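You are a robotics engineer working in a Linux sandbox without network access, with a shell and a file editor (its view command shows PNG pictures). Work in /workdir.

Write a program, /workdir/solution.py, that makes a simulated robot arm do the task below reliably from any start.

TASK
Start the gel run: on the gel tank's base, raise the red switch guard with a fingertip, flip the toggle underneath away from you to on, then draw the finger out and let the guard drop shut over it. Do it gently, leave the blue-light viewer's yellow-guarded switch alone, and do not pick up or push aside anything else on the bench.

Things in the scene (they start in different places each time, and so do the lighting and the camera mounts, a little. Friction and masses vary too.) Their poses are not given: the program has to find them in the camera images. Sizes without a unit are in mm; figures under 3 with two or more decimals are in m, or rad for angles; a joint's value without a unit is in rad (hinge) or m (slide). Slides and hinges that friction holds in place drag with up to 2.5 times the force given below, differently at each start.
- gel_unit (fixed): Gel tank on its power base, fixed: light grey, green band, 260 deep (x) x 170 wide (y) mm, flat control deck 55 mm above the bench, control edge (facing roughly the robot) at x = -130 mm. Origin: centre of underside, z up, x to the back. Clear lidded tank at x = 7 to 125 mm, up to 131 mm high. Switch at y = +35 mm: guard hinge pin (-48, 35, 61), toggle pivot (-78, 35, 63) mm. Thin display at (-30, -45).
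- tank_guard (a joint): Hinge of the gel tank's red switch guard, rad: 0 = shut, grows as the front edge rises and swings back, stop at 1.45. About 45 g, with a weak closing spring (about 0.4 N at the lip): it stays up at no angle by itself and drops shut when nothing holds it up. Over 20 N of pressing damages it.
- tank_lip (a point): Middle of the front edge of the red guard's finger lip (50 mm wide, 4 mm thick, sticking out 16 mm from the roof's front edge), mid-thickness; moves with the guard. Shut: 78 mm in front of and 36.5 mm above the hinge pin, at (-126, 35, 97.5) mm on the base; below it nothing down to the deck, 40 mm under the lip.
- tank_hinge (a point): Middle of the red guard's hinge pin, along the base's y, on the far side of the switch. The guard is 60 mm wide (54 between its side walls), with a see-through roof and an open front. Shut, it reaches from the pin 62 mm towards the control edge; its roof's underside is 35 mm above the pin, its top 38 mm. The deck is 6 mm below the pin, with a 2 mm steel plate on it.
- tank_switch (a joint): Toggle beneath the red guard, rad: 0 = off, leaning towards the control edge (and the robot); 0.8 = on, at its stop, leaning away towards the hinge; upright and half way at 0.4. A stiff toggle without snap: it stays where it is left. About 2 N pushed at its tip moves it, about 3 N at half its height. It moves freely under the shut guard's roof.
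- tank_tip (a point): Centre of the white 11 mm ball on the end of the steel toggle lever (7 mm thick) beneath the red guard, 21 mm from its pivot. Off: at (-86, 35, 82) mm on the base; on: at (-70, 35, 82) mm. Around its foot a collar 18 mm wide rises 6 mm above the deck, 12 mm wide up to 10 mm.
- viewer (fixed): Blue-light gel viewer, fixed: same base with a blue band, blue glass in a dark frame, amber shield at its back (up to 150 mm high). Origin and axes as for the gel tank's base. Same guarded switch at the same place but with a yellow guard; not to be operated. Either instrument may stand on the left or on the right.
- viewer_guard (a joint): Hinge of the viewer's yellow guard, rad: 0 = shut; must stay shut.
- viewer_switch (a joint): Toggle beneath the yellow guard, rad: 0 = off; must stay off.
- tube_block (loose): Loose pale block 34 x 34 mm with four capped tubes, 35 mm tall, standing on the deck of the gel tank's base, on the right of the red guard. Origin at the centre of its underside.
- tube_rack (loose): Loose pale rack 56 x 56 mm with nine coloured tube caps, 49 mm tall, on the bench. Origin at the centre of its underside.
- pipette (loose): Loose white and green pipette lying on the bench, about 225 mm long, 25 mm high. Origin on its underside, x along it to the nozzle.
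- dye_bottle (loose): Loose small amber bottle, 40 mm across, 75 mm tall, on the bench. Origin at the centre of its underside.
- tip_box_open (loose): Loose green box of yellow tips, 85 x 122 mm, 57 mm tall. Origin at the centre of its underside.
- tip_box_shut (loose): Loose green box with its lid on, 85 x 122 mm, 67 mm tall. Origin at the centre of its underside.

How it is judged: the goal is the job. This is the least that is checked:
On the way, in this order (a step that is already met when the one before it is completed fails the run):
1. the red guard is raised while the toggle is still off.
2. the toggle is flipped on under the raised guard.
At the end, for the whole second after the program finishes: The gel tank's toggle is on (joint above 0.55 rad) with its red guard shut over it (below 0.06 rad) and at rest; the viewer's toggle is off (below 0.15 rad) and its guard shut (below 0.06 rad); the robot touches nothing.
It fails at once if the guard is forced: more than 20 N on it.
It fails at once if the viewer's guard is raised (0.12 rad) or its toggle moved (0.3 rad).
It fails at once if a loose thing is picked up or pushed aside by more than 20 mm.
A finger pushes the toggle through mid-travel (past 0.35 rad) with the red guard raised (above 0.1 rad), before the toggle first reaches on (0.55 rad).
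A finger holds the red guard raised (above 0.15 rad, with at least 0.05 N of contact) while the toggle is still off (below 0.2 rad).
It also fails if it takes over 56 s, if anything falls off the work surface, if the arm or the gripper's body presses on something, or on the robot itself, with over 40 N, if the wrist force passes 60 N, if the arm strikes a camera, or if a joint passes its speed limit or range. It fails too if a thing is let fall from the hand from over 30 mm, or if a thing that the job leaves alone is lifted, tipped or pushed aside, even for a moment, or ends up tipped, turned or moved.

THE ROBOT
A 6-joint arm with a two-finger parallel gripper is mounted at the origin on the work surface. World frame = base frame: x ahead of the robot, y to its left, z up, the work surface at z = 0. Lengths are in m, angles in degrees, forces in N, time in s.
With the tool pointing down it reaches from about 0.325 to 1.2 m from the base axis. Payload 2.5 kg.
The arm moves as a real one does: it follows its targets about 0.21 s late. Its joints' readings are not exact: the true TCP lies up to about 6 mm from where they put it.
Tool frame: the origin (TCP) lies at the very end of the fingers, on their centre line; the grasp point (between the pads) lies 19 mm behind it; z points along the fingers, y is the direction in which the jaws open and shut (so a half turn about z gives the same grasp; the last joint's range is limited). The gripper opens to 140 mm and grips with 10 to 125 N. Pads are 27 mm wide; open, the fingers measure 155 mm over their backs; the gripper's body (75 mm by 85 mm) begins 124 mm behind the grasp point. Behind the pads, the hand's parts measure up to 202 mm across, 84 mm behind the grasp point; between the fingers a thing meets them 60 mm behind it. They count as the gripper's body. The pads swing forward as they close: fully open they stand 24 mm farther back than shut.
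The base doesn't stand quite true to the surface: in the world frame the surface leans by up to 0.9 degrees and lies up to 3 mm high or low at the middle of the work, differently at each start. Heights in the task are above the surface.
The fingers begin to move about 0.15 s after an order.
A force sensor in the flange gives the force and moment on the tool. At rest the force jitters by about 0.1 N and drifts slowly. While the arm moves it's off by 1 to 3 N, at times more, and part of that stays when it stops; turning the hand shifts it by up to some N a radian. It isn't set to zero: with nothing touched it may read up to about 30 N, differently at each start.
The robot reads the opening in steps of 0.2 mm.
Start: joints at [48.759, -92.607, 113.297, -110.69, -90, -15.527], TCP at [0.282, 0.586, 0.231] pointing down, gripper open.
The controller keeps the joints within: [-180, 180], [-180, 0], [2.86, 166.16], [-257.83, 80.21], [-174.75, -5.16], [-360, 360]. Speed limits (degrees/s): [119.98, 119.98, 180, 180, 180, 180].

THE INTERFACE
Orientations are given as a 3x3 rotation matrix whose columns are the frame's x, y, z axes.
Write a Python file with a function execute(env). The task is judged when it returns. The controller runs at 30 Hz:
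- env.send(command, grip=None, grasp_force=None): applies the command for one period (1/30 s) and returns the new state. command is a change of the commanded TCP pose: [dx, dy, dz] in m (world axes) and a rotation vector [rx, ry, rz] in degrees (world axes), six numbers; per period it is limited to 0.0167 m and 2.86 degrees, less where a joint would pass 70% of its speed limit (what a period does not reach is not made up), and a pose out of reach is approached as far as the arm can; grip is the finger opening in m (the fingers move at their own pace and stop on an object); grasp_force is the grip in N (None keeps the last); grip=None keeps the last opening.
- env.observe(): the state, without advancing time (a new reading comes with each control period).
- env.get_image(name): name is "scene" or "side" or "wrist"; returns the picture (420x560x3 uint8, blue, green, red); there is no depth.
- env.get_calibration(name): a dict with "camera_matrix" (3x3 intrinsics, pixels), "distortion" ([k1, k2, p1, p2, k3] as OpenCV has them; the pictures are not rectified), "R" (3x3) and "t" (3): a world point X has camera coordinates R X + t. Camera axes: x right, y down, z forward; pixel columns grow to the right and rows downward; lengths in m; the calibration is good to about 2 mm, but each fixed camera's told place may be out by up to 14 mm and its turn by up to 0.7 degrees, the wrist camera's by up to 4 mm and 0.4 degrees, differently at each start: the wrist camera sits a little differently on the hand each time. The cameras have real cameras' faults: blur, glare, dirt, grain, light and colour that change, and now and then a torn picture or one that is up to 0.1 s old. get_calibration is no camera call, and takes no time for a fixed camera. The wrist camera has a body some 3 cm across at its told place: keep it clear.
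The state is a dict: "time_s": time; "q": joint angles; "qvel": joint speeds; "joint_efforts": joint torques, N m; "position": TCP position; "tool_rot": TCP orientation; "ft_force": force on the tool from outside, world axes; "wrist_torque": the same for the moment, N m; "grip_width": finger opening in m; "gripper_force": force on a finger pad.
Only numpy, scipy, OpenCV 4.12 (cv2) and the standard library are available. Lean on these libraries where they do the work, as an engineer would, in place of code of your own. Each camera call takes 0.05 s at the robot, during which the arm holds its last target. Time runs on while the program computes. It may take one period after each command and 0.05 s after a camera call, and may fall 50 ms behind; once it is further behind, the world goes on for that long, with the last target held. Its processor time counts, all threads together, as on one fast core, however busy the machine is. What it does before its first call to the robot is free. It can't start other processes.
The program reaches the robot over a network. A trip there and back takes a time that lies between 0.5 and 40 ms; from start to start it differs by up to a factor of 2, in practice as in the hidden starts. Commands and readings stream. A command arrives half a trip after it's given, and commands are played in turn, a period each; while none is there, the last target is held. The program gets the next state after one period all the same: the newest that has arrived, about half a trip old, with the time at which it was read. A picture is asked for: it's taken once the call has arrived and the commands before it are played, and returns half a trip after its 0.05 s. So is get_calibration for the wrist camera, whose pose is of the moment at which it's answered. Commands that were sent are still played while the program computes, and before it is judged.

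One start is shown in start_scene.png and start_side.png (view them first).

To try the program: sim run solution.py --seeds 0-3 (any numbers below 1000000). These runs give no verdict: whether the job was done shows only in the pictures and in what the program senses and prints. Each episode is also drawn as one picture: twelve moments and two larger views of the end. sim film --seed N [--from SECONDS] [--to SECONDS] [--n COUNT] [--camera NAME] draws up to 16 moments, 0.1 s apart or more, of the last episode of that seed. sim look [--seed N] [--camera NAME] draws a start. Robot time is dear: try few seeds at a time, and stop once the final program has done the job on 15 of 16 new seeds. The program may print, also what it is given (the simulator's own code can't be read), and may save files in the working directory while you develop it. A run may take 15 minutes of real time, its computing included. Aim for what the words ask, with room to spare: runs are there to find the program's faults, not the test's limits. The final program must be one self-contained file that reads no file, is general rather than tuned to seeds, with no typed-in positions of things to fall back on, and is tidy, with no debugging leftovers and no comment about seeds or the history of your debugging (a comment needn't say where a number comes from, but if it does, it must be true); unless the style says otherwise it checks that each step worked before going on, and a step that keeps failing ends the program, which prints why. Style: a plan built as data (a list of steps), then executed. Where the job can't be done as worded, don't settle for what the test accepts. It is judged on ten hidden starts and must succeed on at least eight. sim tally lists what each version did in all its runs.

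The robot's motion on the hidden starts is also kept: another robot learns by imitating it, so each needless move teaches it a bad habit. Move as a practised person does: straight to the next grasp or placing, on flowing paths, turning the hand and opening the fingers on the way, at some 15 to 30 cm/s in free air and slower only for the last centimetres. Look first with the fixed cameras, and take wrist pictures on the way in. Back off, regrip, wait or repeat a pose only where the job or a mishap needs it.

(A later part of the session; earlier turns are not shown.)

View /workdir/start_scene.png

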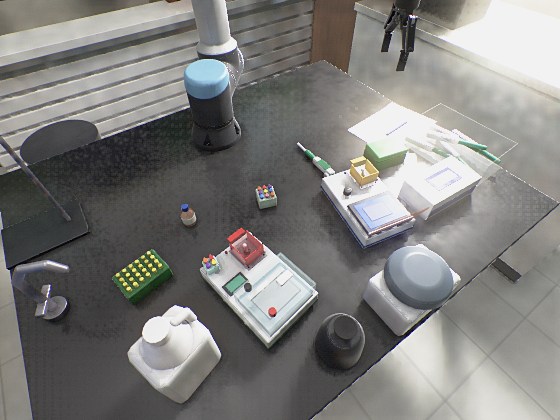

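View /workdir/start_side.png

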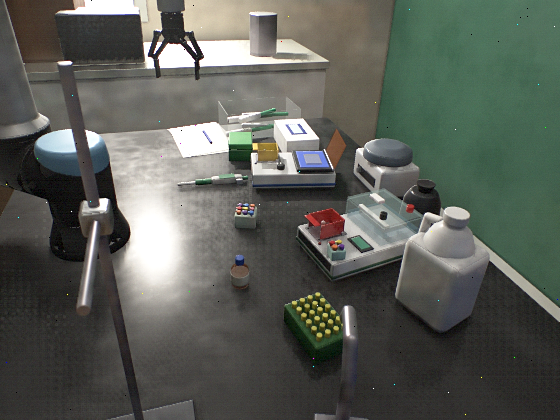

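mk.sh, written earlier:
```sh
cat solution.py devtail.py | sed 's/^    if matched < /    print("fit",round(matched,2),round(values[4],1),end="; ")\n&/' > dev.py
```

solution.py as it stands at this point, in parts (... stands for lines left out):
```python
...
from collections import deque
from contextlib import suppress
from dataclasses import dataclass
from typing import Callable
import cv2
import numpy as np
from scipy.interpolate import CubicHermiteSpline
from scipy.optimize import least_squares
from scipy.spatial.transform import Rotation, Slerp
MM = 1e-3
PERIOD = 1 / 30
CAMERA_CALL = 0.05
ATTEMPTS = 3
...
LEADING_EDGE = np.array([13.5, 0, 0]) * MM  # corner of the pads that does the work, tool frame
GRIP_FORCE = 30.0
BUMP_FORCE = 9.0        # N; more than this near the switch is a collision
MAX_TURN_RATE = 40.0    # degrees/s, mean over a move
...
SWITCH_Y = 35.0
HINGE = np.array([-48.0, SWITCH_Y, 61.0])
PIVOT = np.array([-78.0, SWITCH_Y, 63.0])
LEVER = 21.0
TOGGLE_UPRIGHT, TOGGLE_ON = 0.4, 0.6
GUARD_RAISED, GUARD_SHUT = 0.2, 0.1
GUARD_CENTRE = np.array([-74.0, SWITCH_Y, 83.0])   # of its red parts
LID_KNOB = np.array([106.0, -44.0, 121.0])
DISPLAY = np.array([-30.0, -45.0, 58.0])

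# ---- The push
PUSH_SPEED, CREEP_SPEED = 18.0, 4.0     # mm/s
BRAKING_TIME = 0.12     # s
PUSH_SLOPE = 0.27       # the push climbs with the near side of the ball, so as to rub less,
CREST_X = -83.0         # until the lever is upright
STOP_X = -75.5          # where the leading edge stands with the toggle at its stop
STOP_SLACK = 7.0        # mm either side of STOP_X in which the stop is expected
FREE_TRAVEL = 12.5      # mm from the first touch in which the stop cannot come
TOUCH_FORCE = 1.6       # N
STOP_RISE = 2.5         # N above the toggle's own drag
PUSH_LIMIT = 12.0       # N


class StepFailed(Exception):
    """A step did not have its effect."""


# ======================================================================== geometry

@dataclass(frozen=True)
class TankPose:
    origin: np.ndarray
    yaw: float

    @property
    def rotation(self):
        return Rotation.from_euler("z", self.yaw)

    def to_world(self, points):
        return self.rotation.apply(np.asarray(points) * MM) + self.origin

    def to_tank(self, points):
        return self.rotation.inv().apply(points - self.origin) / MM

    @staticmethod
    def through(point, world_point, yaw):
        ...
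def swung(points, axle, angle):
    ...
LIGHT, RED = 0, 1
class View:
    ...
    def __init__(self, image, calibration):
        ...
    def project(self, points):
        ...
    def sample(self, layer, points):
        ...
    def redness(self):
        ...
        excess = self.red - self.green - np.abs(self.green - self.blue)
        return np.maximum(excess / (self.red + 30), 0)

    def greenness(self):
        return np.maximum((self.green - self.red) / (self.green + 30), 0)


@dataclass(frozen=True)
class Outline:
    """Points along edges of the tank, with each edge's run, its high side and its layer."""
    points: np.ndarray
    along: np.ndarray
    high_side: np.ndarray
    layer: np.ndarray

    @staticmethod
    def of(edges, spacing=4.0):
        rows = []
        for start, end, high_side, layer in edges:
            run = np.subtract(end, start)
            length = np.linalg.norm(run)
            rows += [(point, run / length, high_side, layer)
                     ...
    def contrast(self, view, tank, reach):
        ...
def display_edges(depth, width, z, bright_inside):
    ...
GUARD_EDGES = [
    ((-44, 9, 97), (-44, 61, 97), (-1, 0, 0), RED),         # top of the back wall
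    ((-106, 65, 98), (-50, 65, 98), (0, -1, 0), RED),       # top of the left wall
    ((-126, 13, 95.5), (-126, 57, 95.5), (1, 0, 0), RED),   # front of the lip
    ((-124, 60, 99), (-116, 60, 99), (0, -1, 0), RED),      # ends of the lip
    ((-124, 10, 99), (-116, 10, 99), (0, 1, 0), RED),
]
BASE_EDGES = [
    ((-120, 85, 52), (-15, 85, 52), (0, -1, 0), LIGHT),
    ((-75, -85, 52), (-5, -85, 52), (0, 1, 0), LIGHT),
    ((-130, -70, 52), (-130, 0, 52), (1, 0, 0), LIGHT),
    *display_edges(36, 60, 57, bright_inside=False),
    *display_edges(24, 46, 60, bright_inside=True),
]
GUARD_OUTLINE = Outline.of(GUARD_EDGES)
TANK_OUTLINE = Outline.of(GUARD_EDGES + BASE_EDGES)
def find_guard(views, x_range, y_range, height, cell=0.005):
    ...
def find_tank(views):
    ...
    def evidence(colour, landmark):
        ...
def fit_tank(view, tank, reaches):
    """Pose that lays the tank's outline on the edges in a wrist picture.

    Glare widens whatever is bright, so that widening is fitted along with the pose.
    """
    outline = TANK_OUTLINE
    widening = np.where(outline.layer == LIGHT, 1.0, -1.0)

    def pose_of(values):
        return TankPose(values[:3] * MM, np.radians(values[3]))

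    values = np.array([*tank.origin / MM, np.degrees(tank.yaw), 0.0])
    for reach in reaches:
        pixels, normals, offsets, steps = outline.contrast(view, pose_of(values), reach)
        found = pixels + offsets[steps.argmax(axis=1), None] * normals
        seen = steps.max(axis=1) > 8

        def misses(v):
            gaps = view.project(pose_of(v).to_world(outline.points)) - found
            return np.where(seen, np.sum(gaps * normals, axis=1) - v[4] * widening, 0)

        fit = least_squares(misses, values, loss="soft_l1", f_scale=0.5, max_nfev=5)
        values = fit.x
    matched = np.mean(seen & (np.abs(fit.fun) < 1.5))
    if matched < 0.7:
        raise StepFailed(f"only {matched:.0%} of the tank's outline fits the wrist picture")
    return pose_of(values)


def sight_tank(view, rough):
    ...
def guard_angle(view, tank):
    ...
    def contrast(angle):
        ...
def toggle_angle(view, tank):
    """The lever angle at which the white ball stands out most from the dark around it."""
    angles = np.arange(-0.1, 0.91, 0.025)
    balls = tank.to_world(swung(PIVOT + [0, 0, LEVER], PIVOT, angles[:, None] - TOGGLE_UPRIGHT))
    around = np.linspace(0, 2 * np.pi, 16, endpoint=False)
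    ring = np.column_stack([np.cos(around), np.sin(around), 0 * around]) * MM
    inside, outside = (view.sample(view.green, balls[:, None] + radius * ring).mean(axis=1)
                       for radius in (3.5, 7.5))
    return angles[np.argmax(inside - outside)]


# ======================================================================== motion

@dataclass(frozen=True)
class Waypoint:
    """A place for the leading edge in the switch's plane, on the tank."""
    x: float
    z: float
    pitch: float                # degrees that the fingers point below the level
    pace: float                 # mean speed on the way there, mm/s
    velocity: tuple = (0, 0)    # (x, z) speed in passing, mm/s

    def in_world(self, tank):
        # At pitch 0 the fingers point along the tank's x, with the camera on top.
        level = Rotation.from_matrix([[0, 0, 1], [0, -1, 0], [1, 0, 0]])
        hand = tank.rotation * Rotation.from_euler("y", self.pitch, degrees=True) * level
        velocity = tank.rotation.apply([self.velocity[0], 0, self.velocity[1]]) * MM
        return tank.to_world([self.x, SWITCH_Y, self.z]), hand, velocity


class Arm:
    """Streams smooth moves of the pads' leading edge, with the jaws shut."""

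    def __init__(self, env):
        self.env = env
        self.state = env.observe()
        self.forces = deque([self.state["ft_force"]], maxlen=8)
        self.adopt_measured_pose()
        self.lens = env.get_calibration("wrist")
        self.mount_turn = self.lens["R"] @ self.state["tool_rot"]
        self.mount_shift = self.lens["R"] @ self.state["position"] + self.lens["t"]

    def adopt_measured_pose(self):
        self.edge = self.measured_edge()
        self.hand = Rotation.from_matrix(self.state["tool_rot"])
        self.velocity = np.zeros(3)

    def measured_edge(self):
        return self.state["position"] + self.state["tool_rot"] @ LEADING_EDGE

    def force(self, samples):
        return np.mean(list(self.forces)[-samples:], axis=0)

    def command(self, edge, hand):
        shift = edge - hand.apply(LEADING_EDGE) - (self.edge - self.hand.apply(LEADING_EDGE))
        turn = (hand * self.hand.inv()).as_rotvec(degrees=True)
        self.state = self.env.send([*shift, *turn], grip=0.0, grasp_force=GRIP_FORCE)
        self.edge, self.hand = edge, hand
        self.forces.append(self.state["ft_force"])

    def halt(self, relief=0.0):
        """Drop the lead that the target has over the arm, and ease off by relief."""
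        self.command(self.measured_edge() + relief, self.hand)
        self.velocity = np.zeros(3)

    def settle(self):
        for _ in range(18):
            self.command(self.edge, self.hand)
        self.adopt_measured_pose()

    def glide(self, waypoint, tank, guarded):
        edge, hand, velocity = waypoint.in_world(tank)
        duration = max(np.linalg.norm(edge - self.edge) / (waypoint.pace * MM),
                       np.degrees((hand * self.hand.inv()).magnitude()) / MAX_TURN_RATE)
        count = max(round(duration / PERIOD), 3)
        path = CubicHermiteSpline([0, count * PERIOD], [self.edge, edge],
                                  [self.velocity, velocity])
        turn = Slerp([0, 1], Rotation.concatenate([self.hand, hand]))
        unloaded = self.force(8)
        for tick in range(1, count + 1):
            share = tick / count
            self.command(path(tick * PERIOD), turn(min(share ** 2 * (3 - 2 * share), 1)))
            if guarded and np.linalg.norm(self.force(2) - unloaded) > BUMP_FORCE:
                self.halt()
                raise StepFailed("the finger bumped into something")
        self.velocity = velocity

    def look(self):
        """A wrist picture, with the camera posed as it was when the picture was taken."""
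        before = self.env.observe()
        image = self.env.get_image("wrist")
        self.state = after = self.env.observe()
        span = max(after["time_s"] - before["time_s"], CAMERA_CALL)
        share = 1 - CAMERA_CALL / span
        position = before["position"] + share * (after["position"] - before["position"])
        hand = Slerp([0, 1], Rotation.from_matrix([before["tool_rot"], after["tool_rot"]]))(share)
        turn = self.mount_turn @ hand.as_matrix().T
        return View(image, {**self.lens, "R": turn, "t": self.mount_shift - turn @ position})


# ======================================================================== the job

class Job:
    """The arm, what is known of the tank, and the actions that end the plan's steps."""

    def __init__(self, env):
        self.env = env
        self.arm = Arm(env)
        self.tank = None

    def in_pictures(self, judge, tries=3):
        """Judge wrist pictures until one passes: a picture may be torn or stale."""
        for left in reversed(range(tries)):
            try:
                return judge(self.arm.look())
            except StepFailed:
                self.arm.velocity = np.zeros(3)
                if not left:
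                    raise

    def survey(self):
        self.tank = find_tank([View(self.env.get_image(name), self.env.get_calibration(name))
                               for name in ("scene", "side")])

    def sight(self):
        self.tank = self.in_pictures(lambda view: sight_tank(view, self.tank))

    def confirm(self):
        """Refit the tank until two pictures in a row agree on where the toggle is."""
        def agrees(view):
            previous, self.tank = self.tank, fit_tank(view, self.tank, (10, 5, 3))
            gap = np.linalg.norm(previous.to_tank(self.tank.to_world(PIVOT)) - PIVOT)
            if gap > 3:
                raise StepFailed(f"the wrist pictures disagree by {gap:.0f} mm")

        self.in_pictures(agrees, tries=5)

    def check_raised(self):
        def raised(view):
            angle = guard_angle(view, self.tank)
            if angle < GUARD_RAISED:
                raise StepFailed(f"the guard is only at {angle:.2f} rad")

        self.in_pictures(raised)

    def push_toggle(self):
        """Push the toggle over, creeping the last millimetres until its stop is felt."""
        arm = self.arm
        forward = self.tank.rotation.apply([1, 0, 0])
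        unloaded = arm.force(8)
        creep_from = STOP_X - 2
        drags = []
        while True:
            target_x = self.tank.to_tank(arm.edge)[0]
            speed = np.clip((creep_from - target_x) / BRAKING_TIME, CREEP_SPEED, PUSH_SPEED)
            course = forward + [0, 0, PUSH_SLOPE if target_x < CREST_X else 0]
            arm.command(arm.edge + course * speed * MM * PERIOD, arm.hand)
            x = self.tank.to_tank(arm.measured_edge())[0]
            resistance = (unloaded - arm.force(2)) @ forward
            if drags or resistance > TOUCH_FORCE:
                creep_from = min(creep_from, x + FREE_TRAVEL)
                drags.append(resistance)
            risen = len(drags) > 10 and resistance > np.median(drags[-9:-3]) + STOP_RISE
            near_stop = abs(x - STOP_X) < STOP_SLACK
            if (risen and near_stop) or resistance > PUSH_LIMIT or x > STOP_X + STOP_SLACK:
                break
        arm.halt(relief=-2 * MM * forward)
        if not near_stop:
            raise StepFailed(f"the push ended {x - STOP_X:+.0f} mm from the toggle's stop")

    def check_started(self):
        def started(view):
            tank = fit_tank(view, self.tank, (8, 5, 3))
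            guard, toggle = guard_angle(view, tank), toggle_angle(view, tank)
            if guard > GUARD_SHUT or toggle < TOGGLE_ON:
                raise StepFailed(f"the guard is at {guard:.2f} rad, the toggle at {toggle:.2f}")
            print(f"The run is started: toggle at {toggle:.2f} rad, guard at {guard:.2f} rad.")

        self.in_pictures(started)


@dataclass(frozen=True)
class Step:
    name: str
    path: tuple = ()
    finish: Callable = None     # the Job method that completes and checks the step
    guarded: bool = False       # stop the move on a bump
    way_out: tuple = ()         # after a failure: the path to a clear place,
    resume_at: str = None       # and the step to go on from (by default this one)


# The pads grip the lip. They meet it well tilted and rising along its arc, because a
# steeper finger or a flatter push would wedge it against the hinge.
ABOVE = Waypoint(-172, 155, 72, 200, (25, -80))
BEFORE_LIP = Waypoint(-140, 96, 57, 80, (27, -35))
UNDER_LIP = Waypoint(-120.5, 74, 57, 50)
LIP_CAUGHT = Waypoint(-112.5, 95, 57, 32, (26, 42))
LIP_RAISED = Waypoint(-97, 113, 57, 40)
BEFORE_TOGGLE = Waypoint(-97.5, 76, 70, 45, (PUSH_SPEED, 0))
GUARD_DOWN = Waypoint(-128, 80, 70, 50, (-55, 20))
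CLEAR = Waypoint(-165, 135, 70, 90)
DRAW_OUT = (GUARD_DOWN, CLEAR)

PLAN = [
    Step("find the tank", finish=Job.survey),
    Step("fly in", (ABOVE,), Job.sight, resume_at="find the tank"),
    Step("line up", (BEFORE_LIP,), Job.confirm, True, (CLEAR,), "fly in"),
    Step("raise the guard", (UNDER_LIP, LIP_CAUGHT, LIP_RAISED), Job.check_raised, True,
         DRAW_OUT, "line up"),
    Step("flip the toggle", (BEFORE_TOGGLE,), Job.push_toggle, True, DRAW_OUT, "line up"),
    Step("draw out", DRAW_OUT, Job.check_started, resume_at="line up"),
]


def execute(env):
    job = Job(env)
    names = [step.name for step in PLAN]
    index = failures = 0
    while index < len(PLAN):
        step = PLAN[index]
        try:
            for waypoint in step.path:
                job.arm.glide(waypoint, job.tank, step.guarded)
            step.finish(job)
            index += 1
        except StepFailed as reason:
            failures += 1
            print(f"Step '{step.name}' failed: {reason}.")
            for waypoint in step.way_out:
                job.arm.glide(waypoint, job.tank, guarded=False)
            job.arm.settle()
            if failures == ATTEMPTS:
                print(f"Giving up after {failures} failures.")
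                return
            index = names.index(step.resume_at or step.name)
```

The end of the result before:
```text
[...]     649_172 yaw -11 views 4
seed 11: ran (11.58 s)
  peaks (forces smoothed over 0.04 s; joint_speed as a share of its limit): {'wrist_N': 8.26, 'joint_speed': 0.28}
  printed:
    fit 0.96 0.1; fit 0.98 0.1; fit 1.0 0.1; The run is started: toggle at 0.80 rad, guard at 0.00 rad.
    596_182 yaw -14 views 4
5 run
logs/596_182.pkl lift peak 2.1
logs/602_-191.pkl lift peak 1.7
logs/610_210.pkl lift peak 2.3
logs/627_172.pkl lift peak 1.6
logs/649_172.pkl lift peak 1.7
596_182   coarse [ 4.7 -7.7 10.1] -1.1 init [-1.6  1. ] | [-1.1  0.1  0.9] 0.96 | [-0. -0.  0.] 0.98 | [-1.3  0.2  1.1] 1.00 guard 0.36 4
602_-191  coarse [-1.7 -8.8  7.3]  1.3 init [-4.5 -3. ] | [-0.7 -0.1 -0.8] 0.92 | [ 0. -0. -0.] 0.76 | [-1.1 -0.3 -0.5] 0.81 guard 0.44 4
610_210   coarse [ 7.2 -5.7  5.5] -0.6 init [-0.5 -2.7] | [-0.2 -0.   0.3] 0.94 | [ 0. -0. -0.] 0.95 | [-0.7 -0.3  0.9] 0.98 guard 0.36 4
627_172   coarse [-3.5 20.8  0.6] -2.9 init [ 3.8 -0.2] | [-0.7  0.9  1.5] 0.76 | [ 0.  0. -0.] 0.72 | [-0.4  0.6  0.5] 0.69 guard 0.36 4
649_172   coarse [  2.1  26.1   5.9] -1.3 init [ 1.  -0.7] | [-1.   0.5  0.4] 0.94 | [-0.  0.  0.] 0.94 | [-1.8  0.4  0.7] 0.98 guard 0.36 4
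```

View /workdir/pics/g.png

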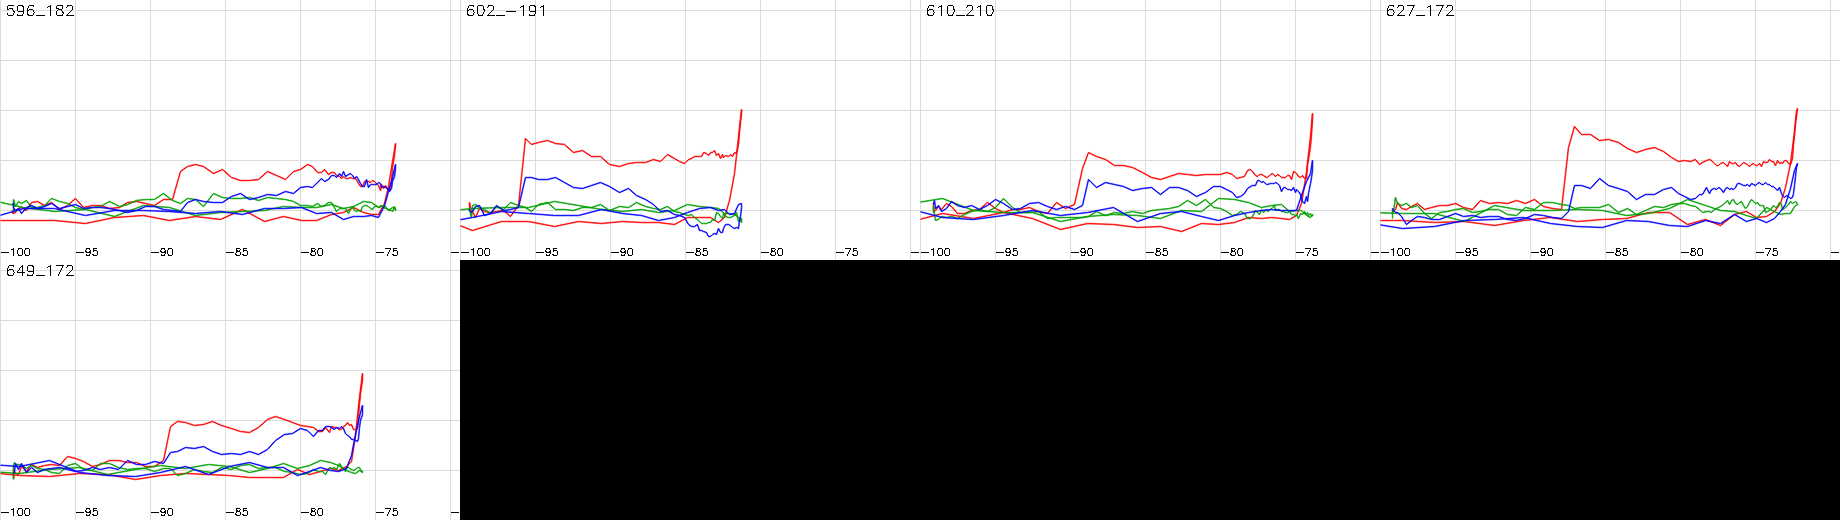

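```bash
cd /workdir; python3 - <<'E'
s=open('solution.py').read()
a=s.index("STOP_SLACK = ");b=s.index("class StepFailed")
s=s[:a]+'''STOP_SLACK = 9.0        # mm either side of STOP_X in which the stop may lie
LEAST_TRAVEL = 10.5     # mm from the first touch within which the stop cannot come
BRISK_TRAVEL = 12.5     # mm from the first touch after which the push creeps
TOUCH_RISE, STOP_RISE = 2.0, 2.5        # N, sudden rises in resistance
PUSH_LIMIT = 12.0       # N


'''+s[b:]
a=s.index("        creep_from = STOP_X - 2");b=s.index("    def check_started")
s=s[:a]+'''        creep_from = STOP_X - 2
        touch_x = None
        history = [0.0] * 9
        while True:
            target_x = self.tank.to_tank(arm.edge)[0]
            speed = np.clip((creep_from - target_x) / BRAKING_TIME, CREEP_SPEED, PUSH_SPEED)
            course = forward + [0, 0, PUSH_SLOPE if target_x < CREST_X else 0]
            arm.command(arm.edge + course * speed * MM * PERIOD, arm.hand)

            x = self.tank.to_tank(arm.measured_edge())[0]
            resistance = (unloaded - arm.force(2)) @ forward
            rise = resistance - np.median(history[-9:-3])
            history.append(resistance)
            if touch_x is None and rise > TOUCH_RISE:
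                touch_x = x
                creep_from = min(creep_from, x + BRISK_TRAVEL)
            stop_felt = touch_x is not None and x > touch_x + LEAST_TRAVEL and rise > STOP_RISE
            if stop_felt or resistance > PUSH_LIMIT or x > STOP_X + STOP_SLACK:
                break
        arm.halt(relief=-2 * MM * forward)
        if abs(x - STOP_X) > STOP_SLACK:
            raise StepFailed(f"the push ended {x - STOP_X:+.0f} mm from the toggle's stop")

'''+s[b:]
a=s.index("@dataclass(frozen=True)\nclass Step:");b=s.index("# The pads grip the lip")
s=s[:a]+'''@dataclass(frozen=True)
class Step:
    name: str
    path: tuple
    finish: Callable        # the Job method that completes and checks the step
    retry_from: str         # the step to go on from after a failure
    delicate: bool = False  # stop on a bump, and back off to CLEAR after a failure


'''+s[b:]
a=s.index("DRAW_OUT =");b=s.index("def execute")
s=s[:a]+'''
PLAN = [
    Step("find the tank", (), Job.survey, retry_from="find the tank"),
    Step("fly in", (ABOVE,), Job.sight, retry_from="find the tank"),
    Step("line up", (BEFORE_LIP,), Job.confirm, retry_from="fly in", delicate=True),
    Step("raise the guard", (UNDER_LIP, LIP_CAUGHT, LIP_RAISED), Job.check_raised,
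         retry_from="line up", delicate=True),
    Step("flip the toggle", (BEFORE_TOGGLE,), Job.push_toggle,
         retry_from="line up", delicate=True),
    Step("draw out", (GUARD_DOWN, CLEAR), Job.check_started, retry_from="line up"),
]


'''+s[b:]
s=s.replace("job.tank, step.guarded)","job.tank, guarded=step.delicate)").replace('''            for waypoint in step.way_out:
                job.arm.glide(waypoint, job.tank, guarded=False)''','''            if step.delicate:
                job.arm.glide(CLEAR, job.tank, guarded=False)''').replace("step.resume_at or step.name","step.retry_from")
s=s.replace("Waypoint(-97.5, 76, 70","Waypoint(-98, 76.7, 70").replace("if matched < 0.7:","if matched < 0.65:")
s=s.replace("# The pads grip the lip. They meet it well tilted and rising along its arc, because a\n# steeper finger or a flatter push would wedge it against the hinge.","# The pads have much friction. They meet the lip well tilted and rising along its arc,\n# because a steeper finger or a flatter push would wedge it against the hinge.")
open('solution.py','w').write(s)
E
cat > c.py <<'E'
import pickle,glob,numpy as np,cv2
from solution import *
for f in sorted(glob.glob('old/*')+glob.glob('logs/*')):
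    L=pickle.load(open(f,'rb'));V=[View(*x) for x in L['fixed']];o=f
    grid=np.stack(np.meshgrid(np.arange(.3,.95,.005),np.arange(-.6,.6,.005),[.083]),-1)[:,:,0]
    for vs in (V,V[:1],V[1:]):
        p=cv2.GaussianBlur(sum(np.sqrt(v.sample(v.redness(),grid)) for v in vs)/len(vs),(0,0),4)
        d=np.linalg.norm(grid-TankPose(*L['tank']).to_world(GUARD_CENTRE),axis=2);q=np.where(d>.08,p,0);o+=f'  {p[d<.05].max():.2f}/{q.max():.2f} at {grid.reshape(-1,3)[q.argmax()][:2].round(2)}'
    print(o)
E
python3 c.py
cat > inj.py <<'E'

_n={}
def _once(name):
    f=getattr(Job,name)
    def g(job):
        f(job)
        if name not in _n: _n[name]=1;raise StepFailed('injected')
    return g
PLAN=[Step(s.name,s.path,_once(s.finish.__name__) if s.name in('raise the guard','flip the toggle') else s.finish,s.retry_from,s.delicate) for s in PLAN]
E
sh mk.sh; cat dev.py inj.py > dev_inj.py; sim run dev_inj.py --seeds 12
```

```text
logs/596_182.pkl  0.50/0.17 at [ 0.78 -0.14]  0.54/0.19 at [0.46 0.26]  0.47/0.32 at [ 0.78 -0.13]
logs/602_-191.pkl  0.50/0.17 at [ 0.49 -0.21]  0.48/0.17 at [ 0.46 -0.16]  0.57/0.23 at [ 0.49 -0.21]
logs/610_210.pkl  0.54/0.28 at [0.53 0.16]  0.50/0.22 at [0.6  0.19]  0.61/0.44 at [0.53 0.16]
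logs/627_172.pkl  0.53/0.22 at [0.53 0.3 ]  0.42/0.33 at [0.51 0.28]  0.63/0.32 at [ 0.8  -0.14]
logs/649_172.pkl  0.47/0.26 at [0.58 0.3 ]  0.46/0.22 at [0.53 0.28]  0.48/0.42 at [0.59 0.3 ]
old/598_-185.pkl  0.48/0.21 at [ 0.5  -0.23]  0.47/0.11 at [ 0.42 -0.03]  0.54/0.35 at [ 0.5  -0.23]
old/601_-191.pkl  0.50/0.17 at [ 0.49 -0.21]  0.48/0.16 at [ 0.46 -0.12]  0.57/0.23 at [ 0.49 -0.21]
old/604_172.pkl  0.55/0.25 at [0.56 0.3 ]  0.51/0.26 at [0.48 0.27]  0.60/0.44 at [0.58 0.3 ]
old/609_210.pkl  0.54/0.27 at [0.52 0.16]  0.50/0.23 at [0.59 0.18]  0.61/0.43 at [0.52 0.16]
old/610_-163.pkl  0.52/0.15 at [ 0.49 -0.18]  0.47/0.22 at [ 0.47 -0.09]  0.60/0.19 at [ 0.49 -0.18]
old/613_-183.pkl  0.54/0.25 at [ 0.52 -0.24]  0.49/0.11 at [ 0.61 -0.2 ]  0.63/0.40 at [ 0.52 -0.24]
old/622_176.pkl  0.55/0.31 at [0.57 0.3 ]  0.44/0.12 at [0.5  0.28]  0.67/0.55 at [0.57 0.3 ]
old/627_172.pkl  0.53/0.22 at [0.53 0.3 ]  0.42/0.33 at [0.51 0.28]  0.63/0.32 at [ 0.8  -0.14]
old/638_-162.pkl  0.50/0.20 at [0.78 0.23]  0.52/0.23 at [ 0.48 -0.13]  0.50/0.26 at [0.78 0.23]
old/650_184.pkl  0.47/0.22 at [0.52 0.28]  0.50/0.36 at [0.52 0.28]  0.47/0.32 at [ 0.78 -0.21]
seed 12: ran (24.58 s)
  peaks (forces smoothed over 0.04 s; joint_speed as a share of its limit): {'wrist_N': 18.54, 'joint_speed': 0.49}
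  printed:
    fit 0.93 0.1; fit 0.97 0.2; Step 'raise the guard' failed: injected.
    fit 0.97 0.2; Step 'flip the toggle' failed: injected.
    fit 0.97 0.2; fit 0.91 0.1; The run is started: toggle at 0.85 rad, guard at 0.00 rad.
    614_-194 yaw -9 views 8
seed 12 drawn, picture: /workdir/pics/film_32_12.png
1 run
```

```bash
cd /workdir; sed -n '1,62p;330,470p' solution.py; awk 'length>100' solution.py
```

```bash
cd /workdir; sim run solution.py --seeds 100-107
```

```text
"""Start the gel run: raise the red guard, flip the toggle under it, let the guard shut.

The shut jaws serve as one finger. Their leading edge scoops up the guard's lip, slides in
while the lip rests on the pads, pushes the toggle to its stop and draws out again, which
lowers the guard. The fixed cameras find the tank; the wrist camera refines its pose on the
way in and checks the guard and the toggle; the force sensor finds the toggle's stop.

Points "on the tank" are in mm in the frame of its base. World points are in m.
"""
from collections import deque
from contextlib import suppress
from dataclasses import dataclass
from typing import Callable

import cv2
import numpy as np
from scipy.interpolate import CubicHermiteSpline
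from scipy.optimize import least_squares
from scipy.spatial.transform import Rotation, Slerp

MM = 1e-3
PERIOD = 1 / 30
CAMERA_CALL = 0.05
ATTEMPTS = 3

# ---- The hand
LEADING_EDGE = np.array([13.5, 0, 0]) * MM  # corner of the pads that does the work, tool frame
GRIP_FORCE = 30.0
BUMP_FORCE = 9.0        # N; more than this near the switch is a collision
MAX_TURN_RATE = 40.0    # degrees/s, mean over a move

# ---- The tank
SWITCH_Y = 35.0
HINGE = np.array([-48.0, SWITCH_Y, 61.0])
PIVOT = np.array([-78.0, SWITCH_Y, 63.0])
LEVER = 21.0
TOGGLE_UPRIGHT, TOGGLE_ON = 0.4, 0.6
GUARD_RAISED, GUARD_SHUT = 0.2, 0.1
GUARD_CENTRE = np.array([-74.0, SWITCH_Y, 83.0])   # of its red parts
LID_KNOB = np.array([106.0, -44.0, 121.0])
DISPLAY = np.array([-30.0, -45.0, 58.0])

# ---- The push
PUSH_SPEED, CREEP_SPEED = 18.0, 4.0     # mm/s
BRAKING_TIME = 0.12     # s
PUSH_SLOPE = 0.27       # the push climbs with the near side of the ball, so as to rub less,
CREST_X = -83.0         # until the lever is upright
STOP_X = -75.5          # where the leading edge stands with the toggle at its stop
STOP_SLACK = 9.0        # mm either side of STOP_X in which the stop may lie
LEAST_TRAVEL = 10.5     # mm from the first touch within which the stop cannot come
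BRISK_TRAVEL = 12.5     # mm from the first touch after which the push creeps
TOUCH_RISE, STOP_RISE = 2.0, 2.5        # N, sudden rises in resistance
PUSH_LIMIT = 12.0       # N


class StepFailed(Exception):
    """A step did not have its effect."""


# ======================================================================== geometry

@dataclass(frozen=True)
        self.velocity = np.zeros(3)

    def settle(self):
        for _ in range(18):
            self.command(self.edge, self.hand)
        self.adopt_measured_pose()

    def glide(self, waypoint, tank, guarded):
        edge, hand, velocity = waypoint.in_world(tank)
        duration = max(np.linalg.norm(edge - self.edge) / (waypoint.pace * MM),
                       np.degrees((hand * self.hand.inv()).magnitude()) / MAX_TURN_RATE)
        count = max(round(duration / PERIOD), 3)
        path = CubicHermiteSpline([0, count * PERIOD], [self.edge, edge],
                                  [self.velocity, velocity])
        turn = Slerp([0, 1], Rotation.concatenate([self.hand, hand]))
        unloaded = self.force(8)
        for tick in range(1, count + 1):
            share = tick / count
            self.command(path(tick * PERIOD), turn(min(share ** 2 * (3 - 2 * share), 1)))
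            if guarded and np.linalg.norm(self.force(2) - unloaded) > BUMP_FORCE:
                self.halt()
                raise StepFailed("the finger bumped into something")
        self.velocity = velocity

    def look(self):
        """A wrist picture, with the camera posed as it was when the picture was taken."""
        before = self.env.observe()
        image = self.env.get_image("wrist")
        self.state = after = self.env.observe()
        span = max(after["time_s"] - before["time_s"], CAMERA_CALL)
        share = 1 - CAMERA_CALL / span
        position = before["position"] + share * (after["position"] - before["position"])
        hand = Slerp([0, 1], Rotation.from_matrix([before["tool_rot"], after["tool_rot"]]))(share)
        turn = self.mount_turn @ hand.as_matrix().T
        return View(image, {**self.lens, "R": turn, "t": self.mount_shift - turn @ position})


# ======================================================================== the job

class Job:
    """The arm, what is known of the tank, and the actions that end the plan's steps."""

    def __init__(self, env):
        self.env = env
        self.arm = Arm(env)
        self.tank = None

    def in_pictures(self, judge, tries=3):
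        """Judge wrist pictures until one passes: a picture may be torn or stale."""
        for left in reversed(range(tries)):
            try:
                return judge(self.arm.look())
            except StepFailed:
                self.arm.velocity = np.zeros(3)
                if not left:
                    raise

    def survey(self):
        self.tank = find_tank([View(self.env.get_image(name), self.env.get_calibration(name))
                               for name in ("scene", "side")])

    def sight(self):
        self.tank = self.in_pictures(lambda view: sight_tank(view, self.tank))

    def confirm(self):
        """Refit the tank until two pictures in a row agree on where the toggle is."""
        def agrees(view):
            previous, self.tank = self.tank, fit_tank(view, self.tank, (10, 5, 3))
            gap = np.linalg.norm(previous.to_tank(self.tank.to_world(PIVOT)) - PIVOT)
            if gap > 3:
                raise StepFailed(f"the wrist pictures disagree by {gap:.0f} mm")

        self.in_pictures(agrees, tries=5)

    def check_raised(self):
        def raised(view):
            angle = guard_angle(view, self.tank)
            if angle < GUARD_RAISED:
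                raise StepFailed(f"the guard is only at {angle:.2f} rad")

        self.in_pictures(raised)

    def push_toggle(self):
        """Push the toggle over, creeping the last millimetres until its stop is felt."""
        arm = self.arm
        forward = self.tank.rotation.apply([1, 0, 0])
        unloaded = arm.force(8)
        creep_from = STOP_X - 2
        touch_x = None
        history = [0.0] * 9
        while True:
            target_x = self.tank.to_tank(arm.edge)[0]
            speed = np.clip((creep_from - target_x) / BRAKING_TIME, CREEP_SPEED, PUSH_SPEED)
            course = forward + [0, 0, PUSH_SLOPE if target_x < CREST_X else 0]
            arm.command(arm.edge + course * speed * MM * PERIOD, arm.hand)

            x = self.tank.to_tank(arm.measured_edge())[0]
            resistance = (unloaded - arm.force(2)) @ forward
            rise = resistance - np.median(history[-9:-3])
            history.append(resistance)
            if touch_x is None and rise > TOUCH_RISE:
                touch_x = x
                creep_from = min(creep_from, x + BRISK_TRAVEL)
            stop_felt = touch_x is not None and x > touch_x + LEAST_TRAVEL and rise > STOP_RISE
            if stop_felt or resistance > PUSH_LIMIT or x > STOP_X + STOP_SLACK:
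                break
        arm.halt(relief=-2 * MM * forward)
        if abs(x - STOP_X) > STOP_SLACK:
            raise StepFailed(f"the push ended {x - STOP_X:+.0f} mm from the toggle's stop")

    def check_started(self):
        def started(view):
            tank = fit_tank(view, self.tank, (8, 5, 3))
            guard, toggle = guard_angle(view, tank), toggle_angle(view, tank)
            if guard > GUARD_SHUT or toggle < TOGGLE_ON:
                raise StepFailed(f"the guard is at {guard:.2f} rad, the toggle at {toggle:.2f}")
            print(f"The run is started: toggle at {toggle:.2f} rad, guard at {guard:.2f} rad.")

        self.in_pictures(started)


@dataclass(frozen=True)
class Step:
    name: str
    path: tuple
    finish: Callable        # the Job method that completes and checks the step
    retry_from: str         # the step to go on from after a failure
    delicate: bool = False  # stop on a bump, and back off to CLEAR after a failure


# The pads have much friction. They meet the lip well tilted and rising along its arc,
# because a steeper finger or a flatter push would wedge it against the hinge.
ABOVE = Waypoint(-172, 155, 72, 200, (25, -80))
BEFORE_LIP = Waypoint(-140, 96, 57, 80, (27, -35))
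UNDER_LIP = Waypoint(-120.5, 74, 57, 50)
LIP_CAUGHT = Waypoint(-112.5, 95, 57, 32, (26, 42))
LIP_RAISED = Waypoint(-97, 113, 57, 40)
BEFORE_TOGGLE = Waypoint(-98, 76.7, 70, 45, (PUSH_SPEED, 0))
GUARD_DOWN = Waypoint(-128, 80, 70, 50, (-55, 20))
CLEAR = Waypoint(-165, 135, 70, 90)
```

```text
seed 100: ran (11.81 s)
  peaks (forces smoothed over 0.04 s; joint_speed as a share of its limit): {'wrist_N': 8.33, 'joint_speed': 0.26}
  printed:
    The run is started: toggle at 0.77 rad, guard at 0.00 rad.
seed 101: ran (13.37 s, 0.05 s of it while the program computed)
  peaks (forces smoothed over 0.04 s; joint_speed as a share of its limit): {'wrist_N': 8.86, 'joint_speed': 0.49}
  printed:
    The run is started: toggle at 0.82 rad, guard at 0.00 rad.
seed 102: ran (10.92 s)
  peaks (forces smoothed over 0.04 s; joint_speed as a share of its limit): {'wrist_N': 11.33, 'joint_speed': 0.3}
  printed:
    The run is started: toggle at 0.80 rad, guard at 0.00 rad.
seed 103: ran (13.68 s)
  peaks (forces smoothed over 0.04 s; joint_speed as a share of its limit): {'wrist_N': 10.21, 'joint_speed': 0.49}
  printed:
    The run is started: toggle at 0.87 rad, guard at 0.00 rad.
seed 104: ran (11.92 s)
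  peaks (forces smoothed over 0.04 s; joint_speed as a share of its limit): {'wrist_N': 8.92, 'joint_speed': 0.26}
  printed:
    The run is started: toggle at 0.82 rad, guard at 0.00 rad.
seed 105: ran (11.35 s)
  peaks (forces smoothed over 0.04 s; joint_speed as a share of its limit): {'wrist_N': 9.2, 'joint_speed': 0.31}
  printed:
    The run is started: toggle at 0.82 rad, guard at 0.00 rad.
seed 106: ran (13.25 s)
  peaks (forces smoothed over 0.04 s; joint_speed as a share of its limit): {'wrist_N': 11.28, 'joint_speed': 0.44}
  printed:
    The run is started: toggle at 0.87 rad, guard at 0.00 rad.
seed 107: ran (11.48 s)
  peaks (forces smoothed over 0.04 s; joint_speed as a share of its limit): {'wrist_N': 9.19, 'joint_speed': 0.29}
  printed:
    The run is started: toggle at 0.82 rad, guard at 0.00 rad.
seed 100 drawn, picture: /workdir/pics/film_40_100.png
seed 101 drawn, picture: /workdir/pics/film_40_101.png
seed 102 drawn, picture: /workdir/pics/film_40_102.png
seed 103 drawn, picture: /workdir/pics/film_40_103.png
seed 104 drawn, picture: /workdir/pics/film_40_104.png
seed 105 drawn, picture: /workdir/pics/film_40_105.png
seed 106 drawn, picture: /workdir/pics/film_40_106.png
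seed 107 drawn, picture: /workdir/pics/film_40_107.png
8 run
```

View /workdir/pics/film_40_103.png

```bash
cd /workdir; sim film --seed 103 --from 4.5 --to 12.5 --n 16 --camera side
```

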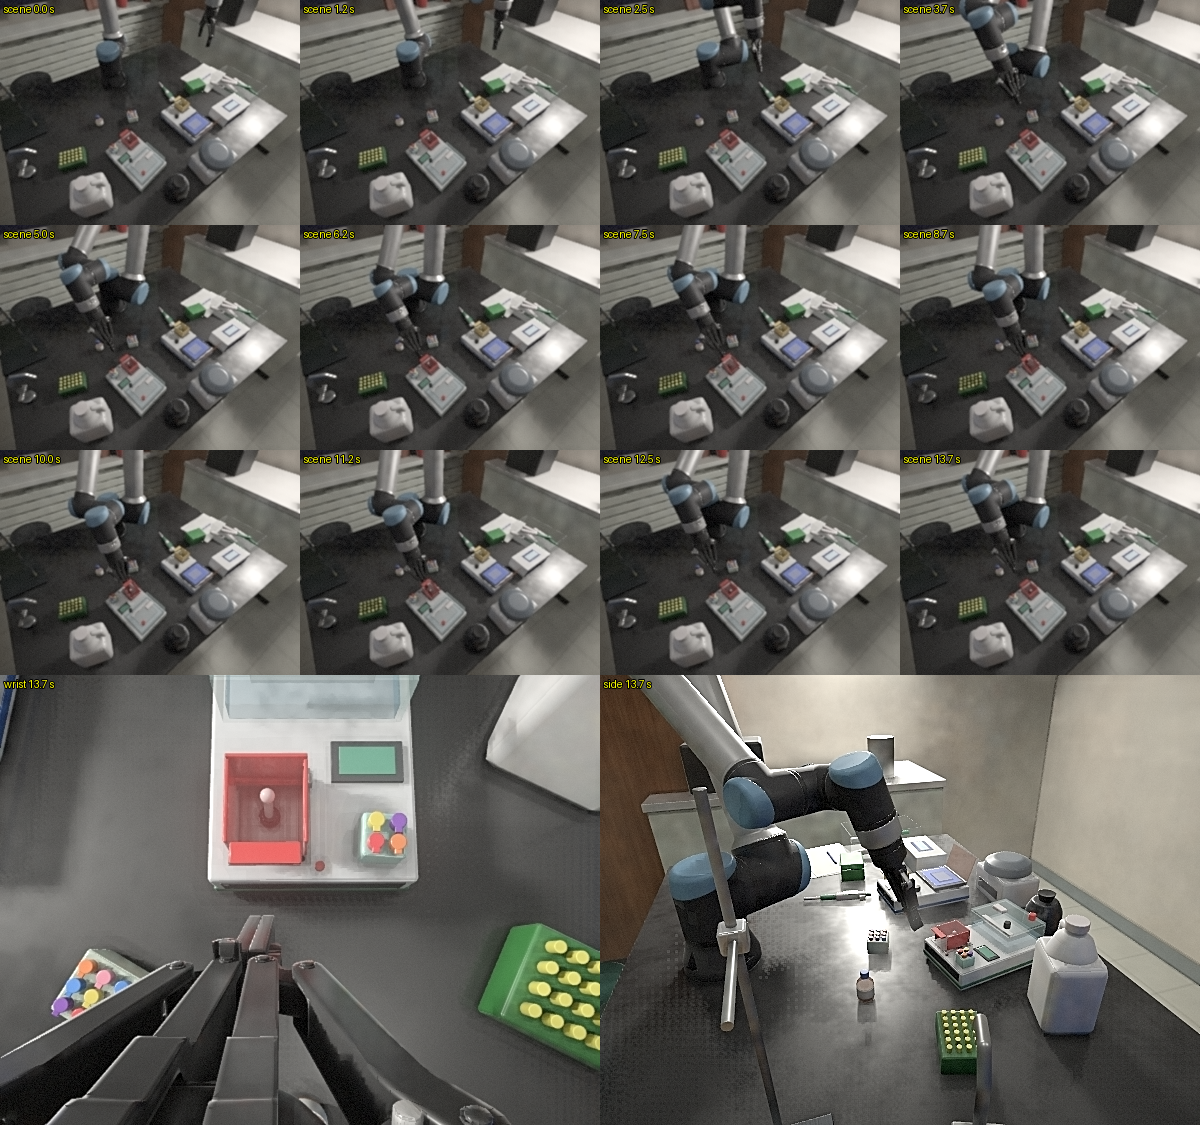

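```text
picture: /workdir/pics/part_2_103.png
```

View /workdir/pics/part_2_103.png

```bash
cd /workdir; sim run solution.py --seeds 108-115 | grep -v drawn; python3 - <<'E'
import cv2,glob,numpy as np
ims=[cv2.imread(sorted(glob.glob(f'pics/film_*_{s}.png'))[-1]) for s in range(100,116)]
t=[np.hstack([i[715:915,190:430],cv2.resize(i[800:1100,840:1140],(200,200))]) for i in ims]
cv2.imwrite('pics/c.png',np.vstack([np.hstack(t[i:i+4]) for i in range(0,16,4)]))
E
sim tally solution.py
```

View /workdir/pics/c.png

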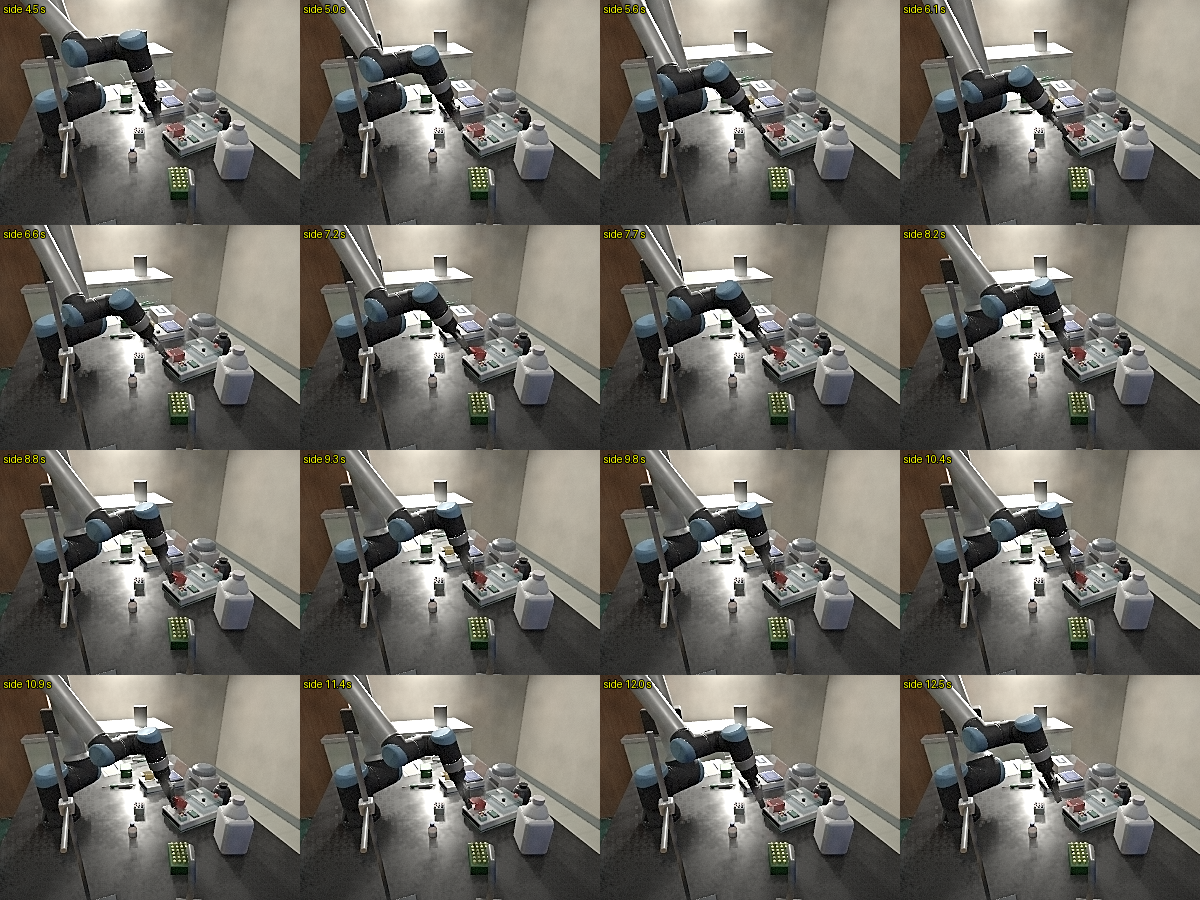

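```text
seed 108: ran (11.32 s)
  peaks (forces smoothed over 0.04 s; joint_speed as a share of its limit): {'wrist_N': 11.49, 'joint_speed': 0.31}
  printed:
    The run is started: toggle at 0.85 rad, guard at 0.00 rad.
seed 109: ran (12.92 s)
  peaks (forces smoothed over 0.04 s; joint_speed as a share of its limit): {'wrist_N': 7.87, 'joint_speed': 0.44}
  printed:
    The run is started: toggle at 0.82 rad, guard at 0.00 rad.
seed 110: ran (13.28 s)
  peaks (forces smoothed over 0.04 s; joint_speed as a share of its limit): {'wrist_N': 8.85, 'joint_speed': 0.46}
  printed:
    The run is started: toggle at 0.82 rad, guard at 0.00 rad.
seed 111: ran (11.52 s)
  peaks (forces smoothed over 0.04 s; joint_speed as a share of its limit): {'wrist_N': 8.55, 'joint_speed': 0.31}
  printed:
    The run is started: toggle at 0.82 rad, guard at 0.00 rad.
seed 112: ran (11.48 s)
  peaks (forces smoothed over 0.04 s; joint_speed as a share of its limit): {'wrist_N': 8.96, 'joint_speed': 0.29}
  printed:
    The run is started: toggle at 0.80 rad, guard at 0.00 rad.
seed 113: ran (13.14 s)
  peaks (forces smoothed over 0.04 s; joint_speed as a share of its limit): {'wrist_N': 11.39, 'joint_speed': 0.52}
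  printed:
    The run is started: toggle at 0.82 rad, guard at 0.00 rad.
seed 114: ran (12.95 s)
  peaks (forces smoothed over 0.04 s; joint_speed as a share of its limit): {'wrist_N': 9.84, 'joint_speed': 0.47}
  printed:
    The run is started: toggle at 0.85 rad, guard at 0.00 rad.
seed 115: ran (13.05 s)
  peaks (forces smoothed over 0.04 s; joint_speed as a share of its limit): {'wrist_N': 11.04, 'joint_speed': 0.55}
  printed:
    The run is started: toggle at 0.85 rad, guard at 0.00 rad.
8 run
version 1, probe.py: 8 runs, on seeds 0-7; peak wrist force 0 N, highest fall 0 mm, largest shift of a thing to be left alone 0 mm
version 2, probe2.py: 4 runs, on seeds 0-3; peak wrist force 1 N, highest fall 0 mm, largest shift of a thing to be left alone 0 mm
version 3, probe3.py: 2 runs, on seeds 2-3; peak wrist force 1 N, highest fall 0 mm, largest shift of a thing to be left alone 0 mm
version 4, dev.py: 2 runs, on seeds 2-3; peak wrist force 26 N, highest fall 0 mm, largest shift of a thing to be left alone 0 mm
version 5, dev.py: 4 runs, on seeds 0-3; peak wrist force 23 N, highest fall 0 mm, largest shift of a thing to be left alone 0 mm
version 6, dev.py: 6 runs, on seeds 4-9; peak wrist force 11 N, highest fall 0 mm, largest shift of a thing to be left alone 0 mm
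version 7, dev.py: 5 runs, on seeds 0,5,8,10-11; peak wrist force 11 N, highest fall 0 mm, largest shift of a thing to be left alone 0 mm
version 8, dev_inj.py: 1 runs, on seeds 12; peak wrist force 18 N, highest fall 0 mm, largest shift of a thing to be left alone 0 mm
version 9, solution.py as it stands: 16 runs, on seeds 100-115; peak wrist force 12 N, highest fall 0 mm, largest shift of a thing to be left alone 0 mm
```

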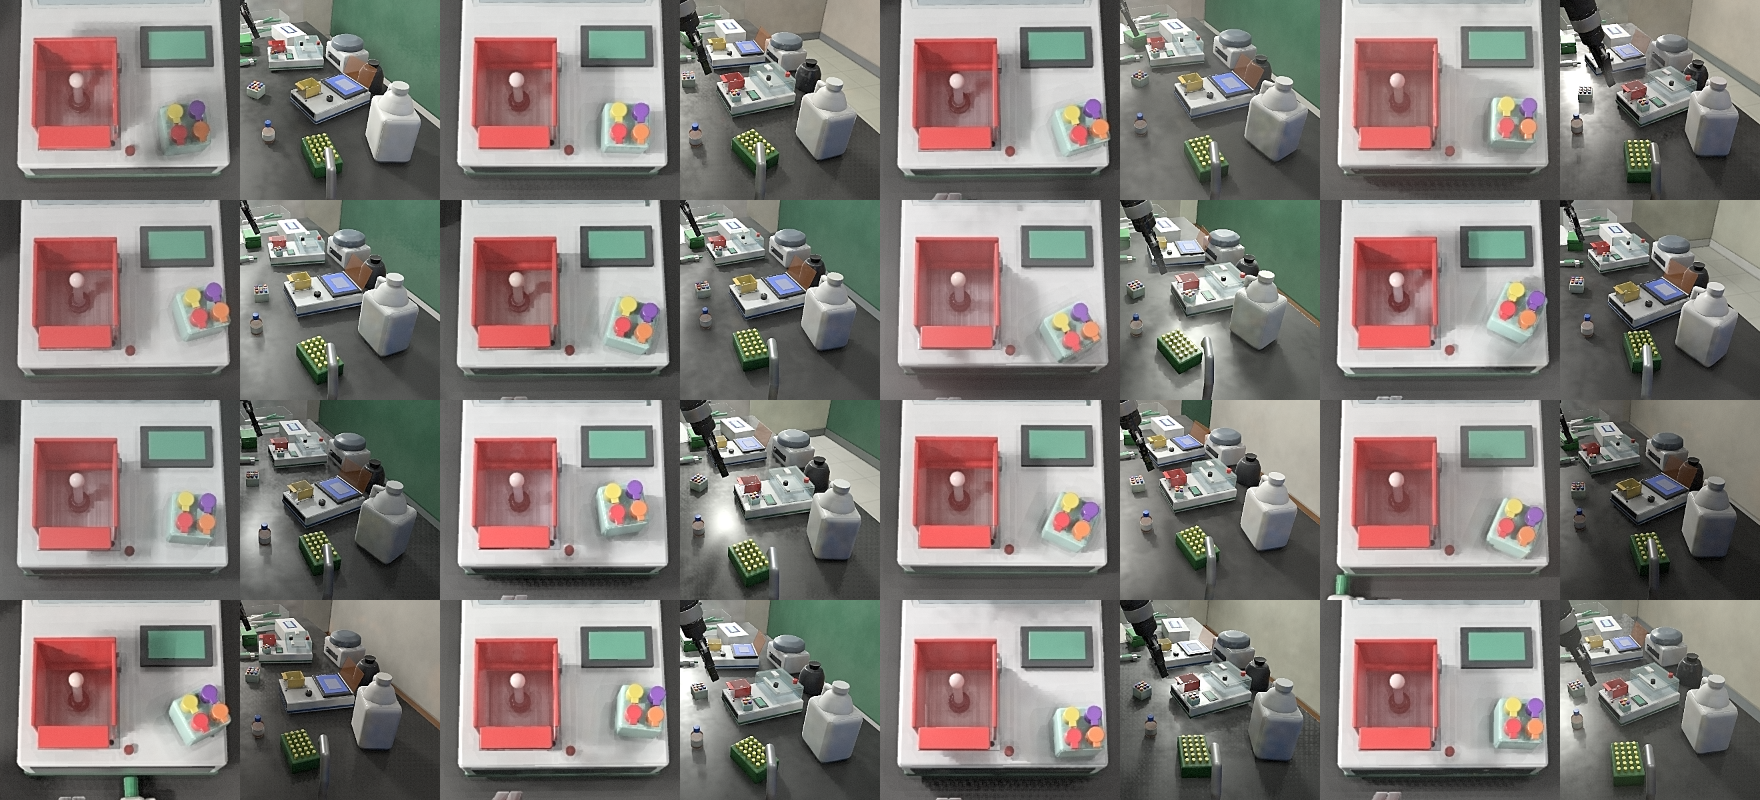

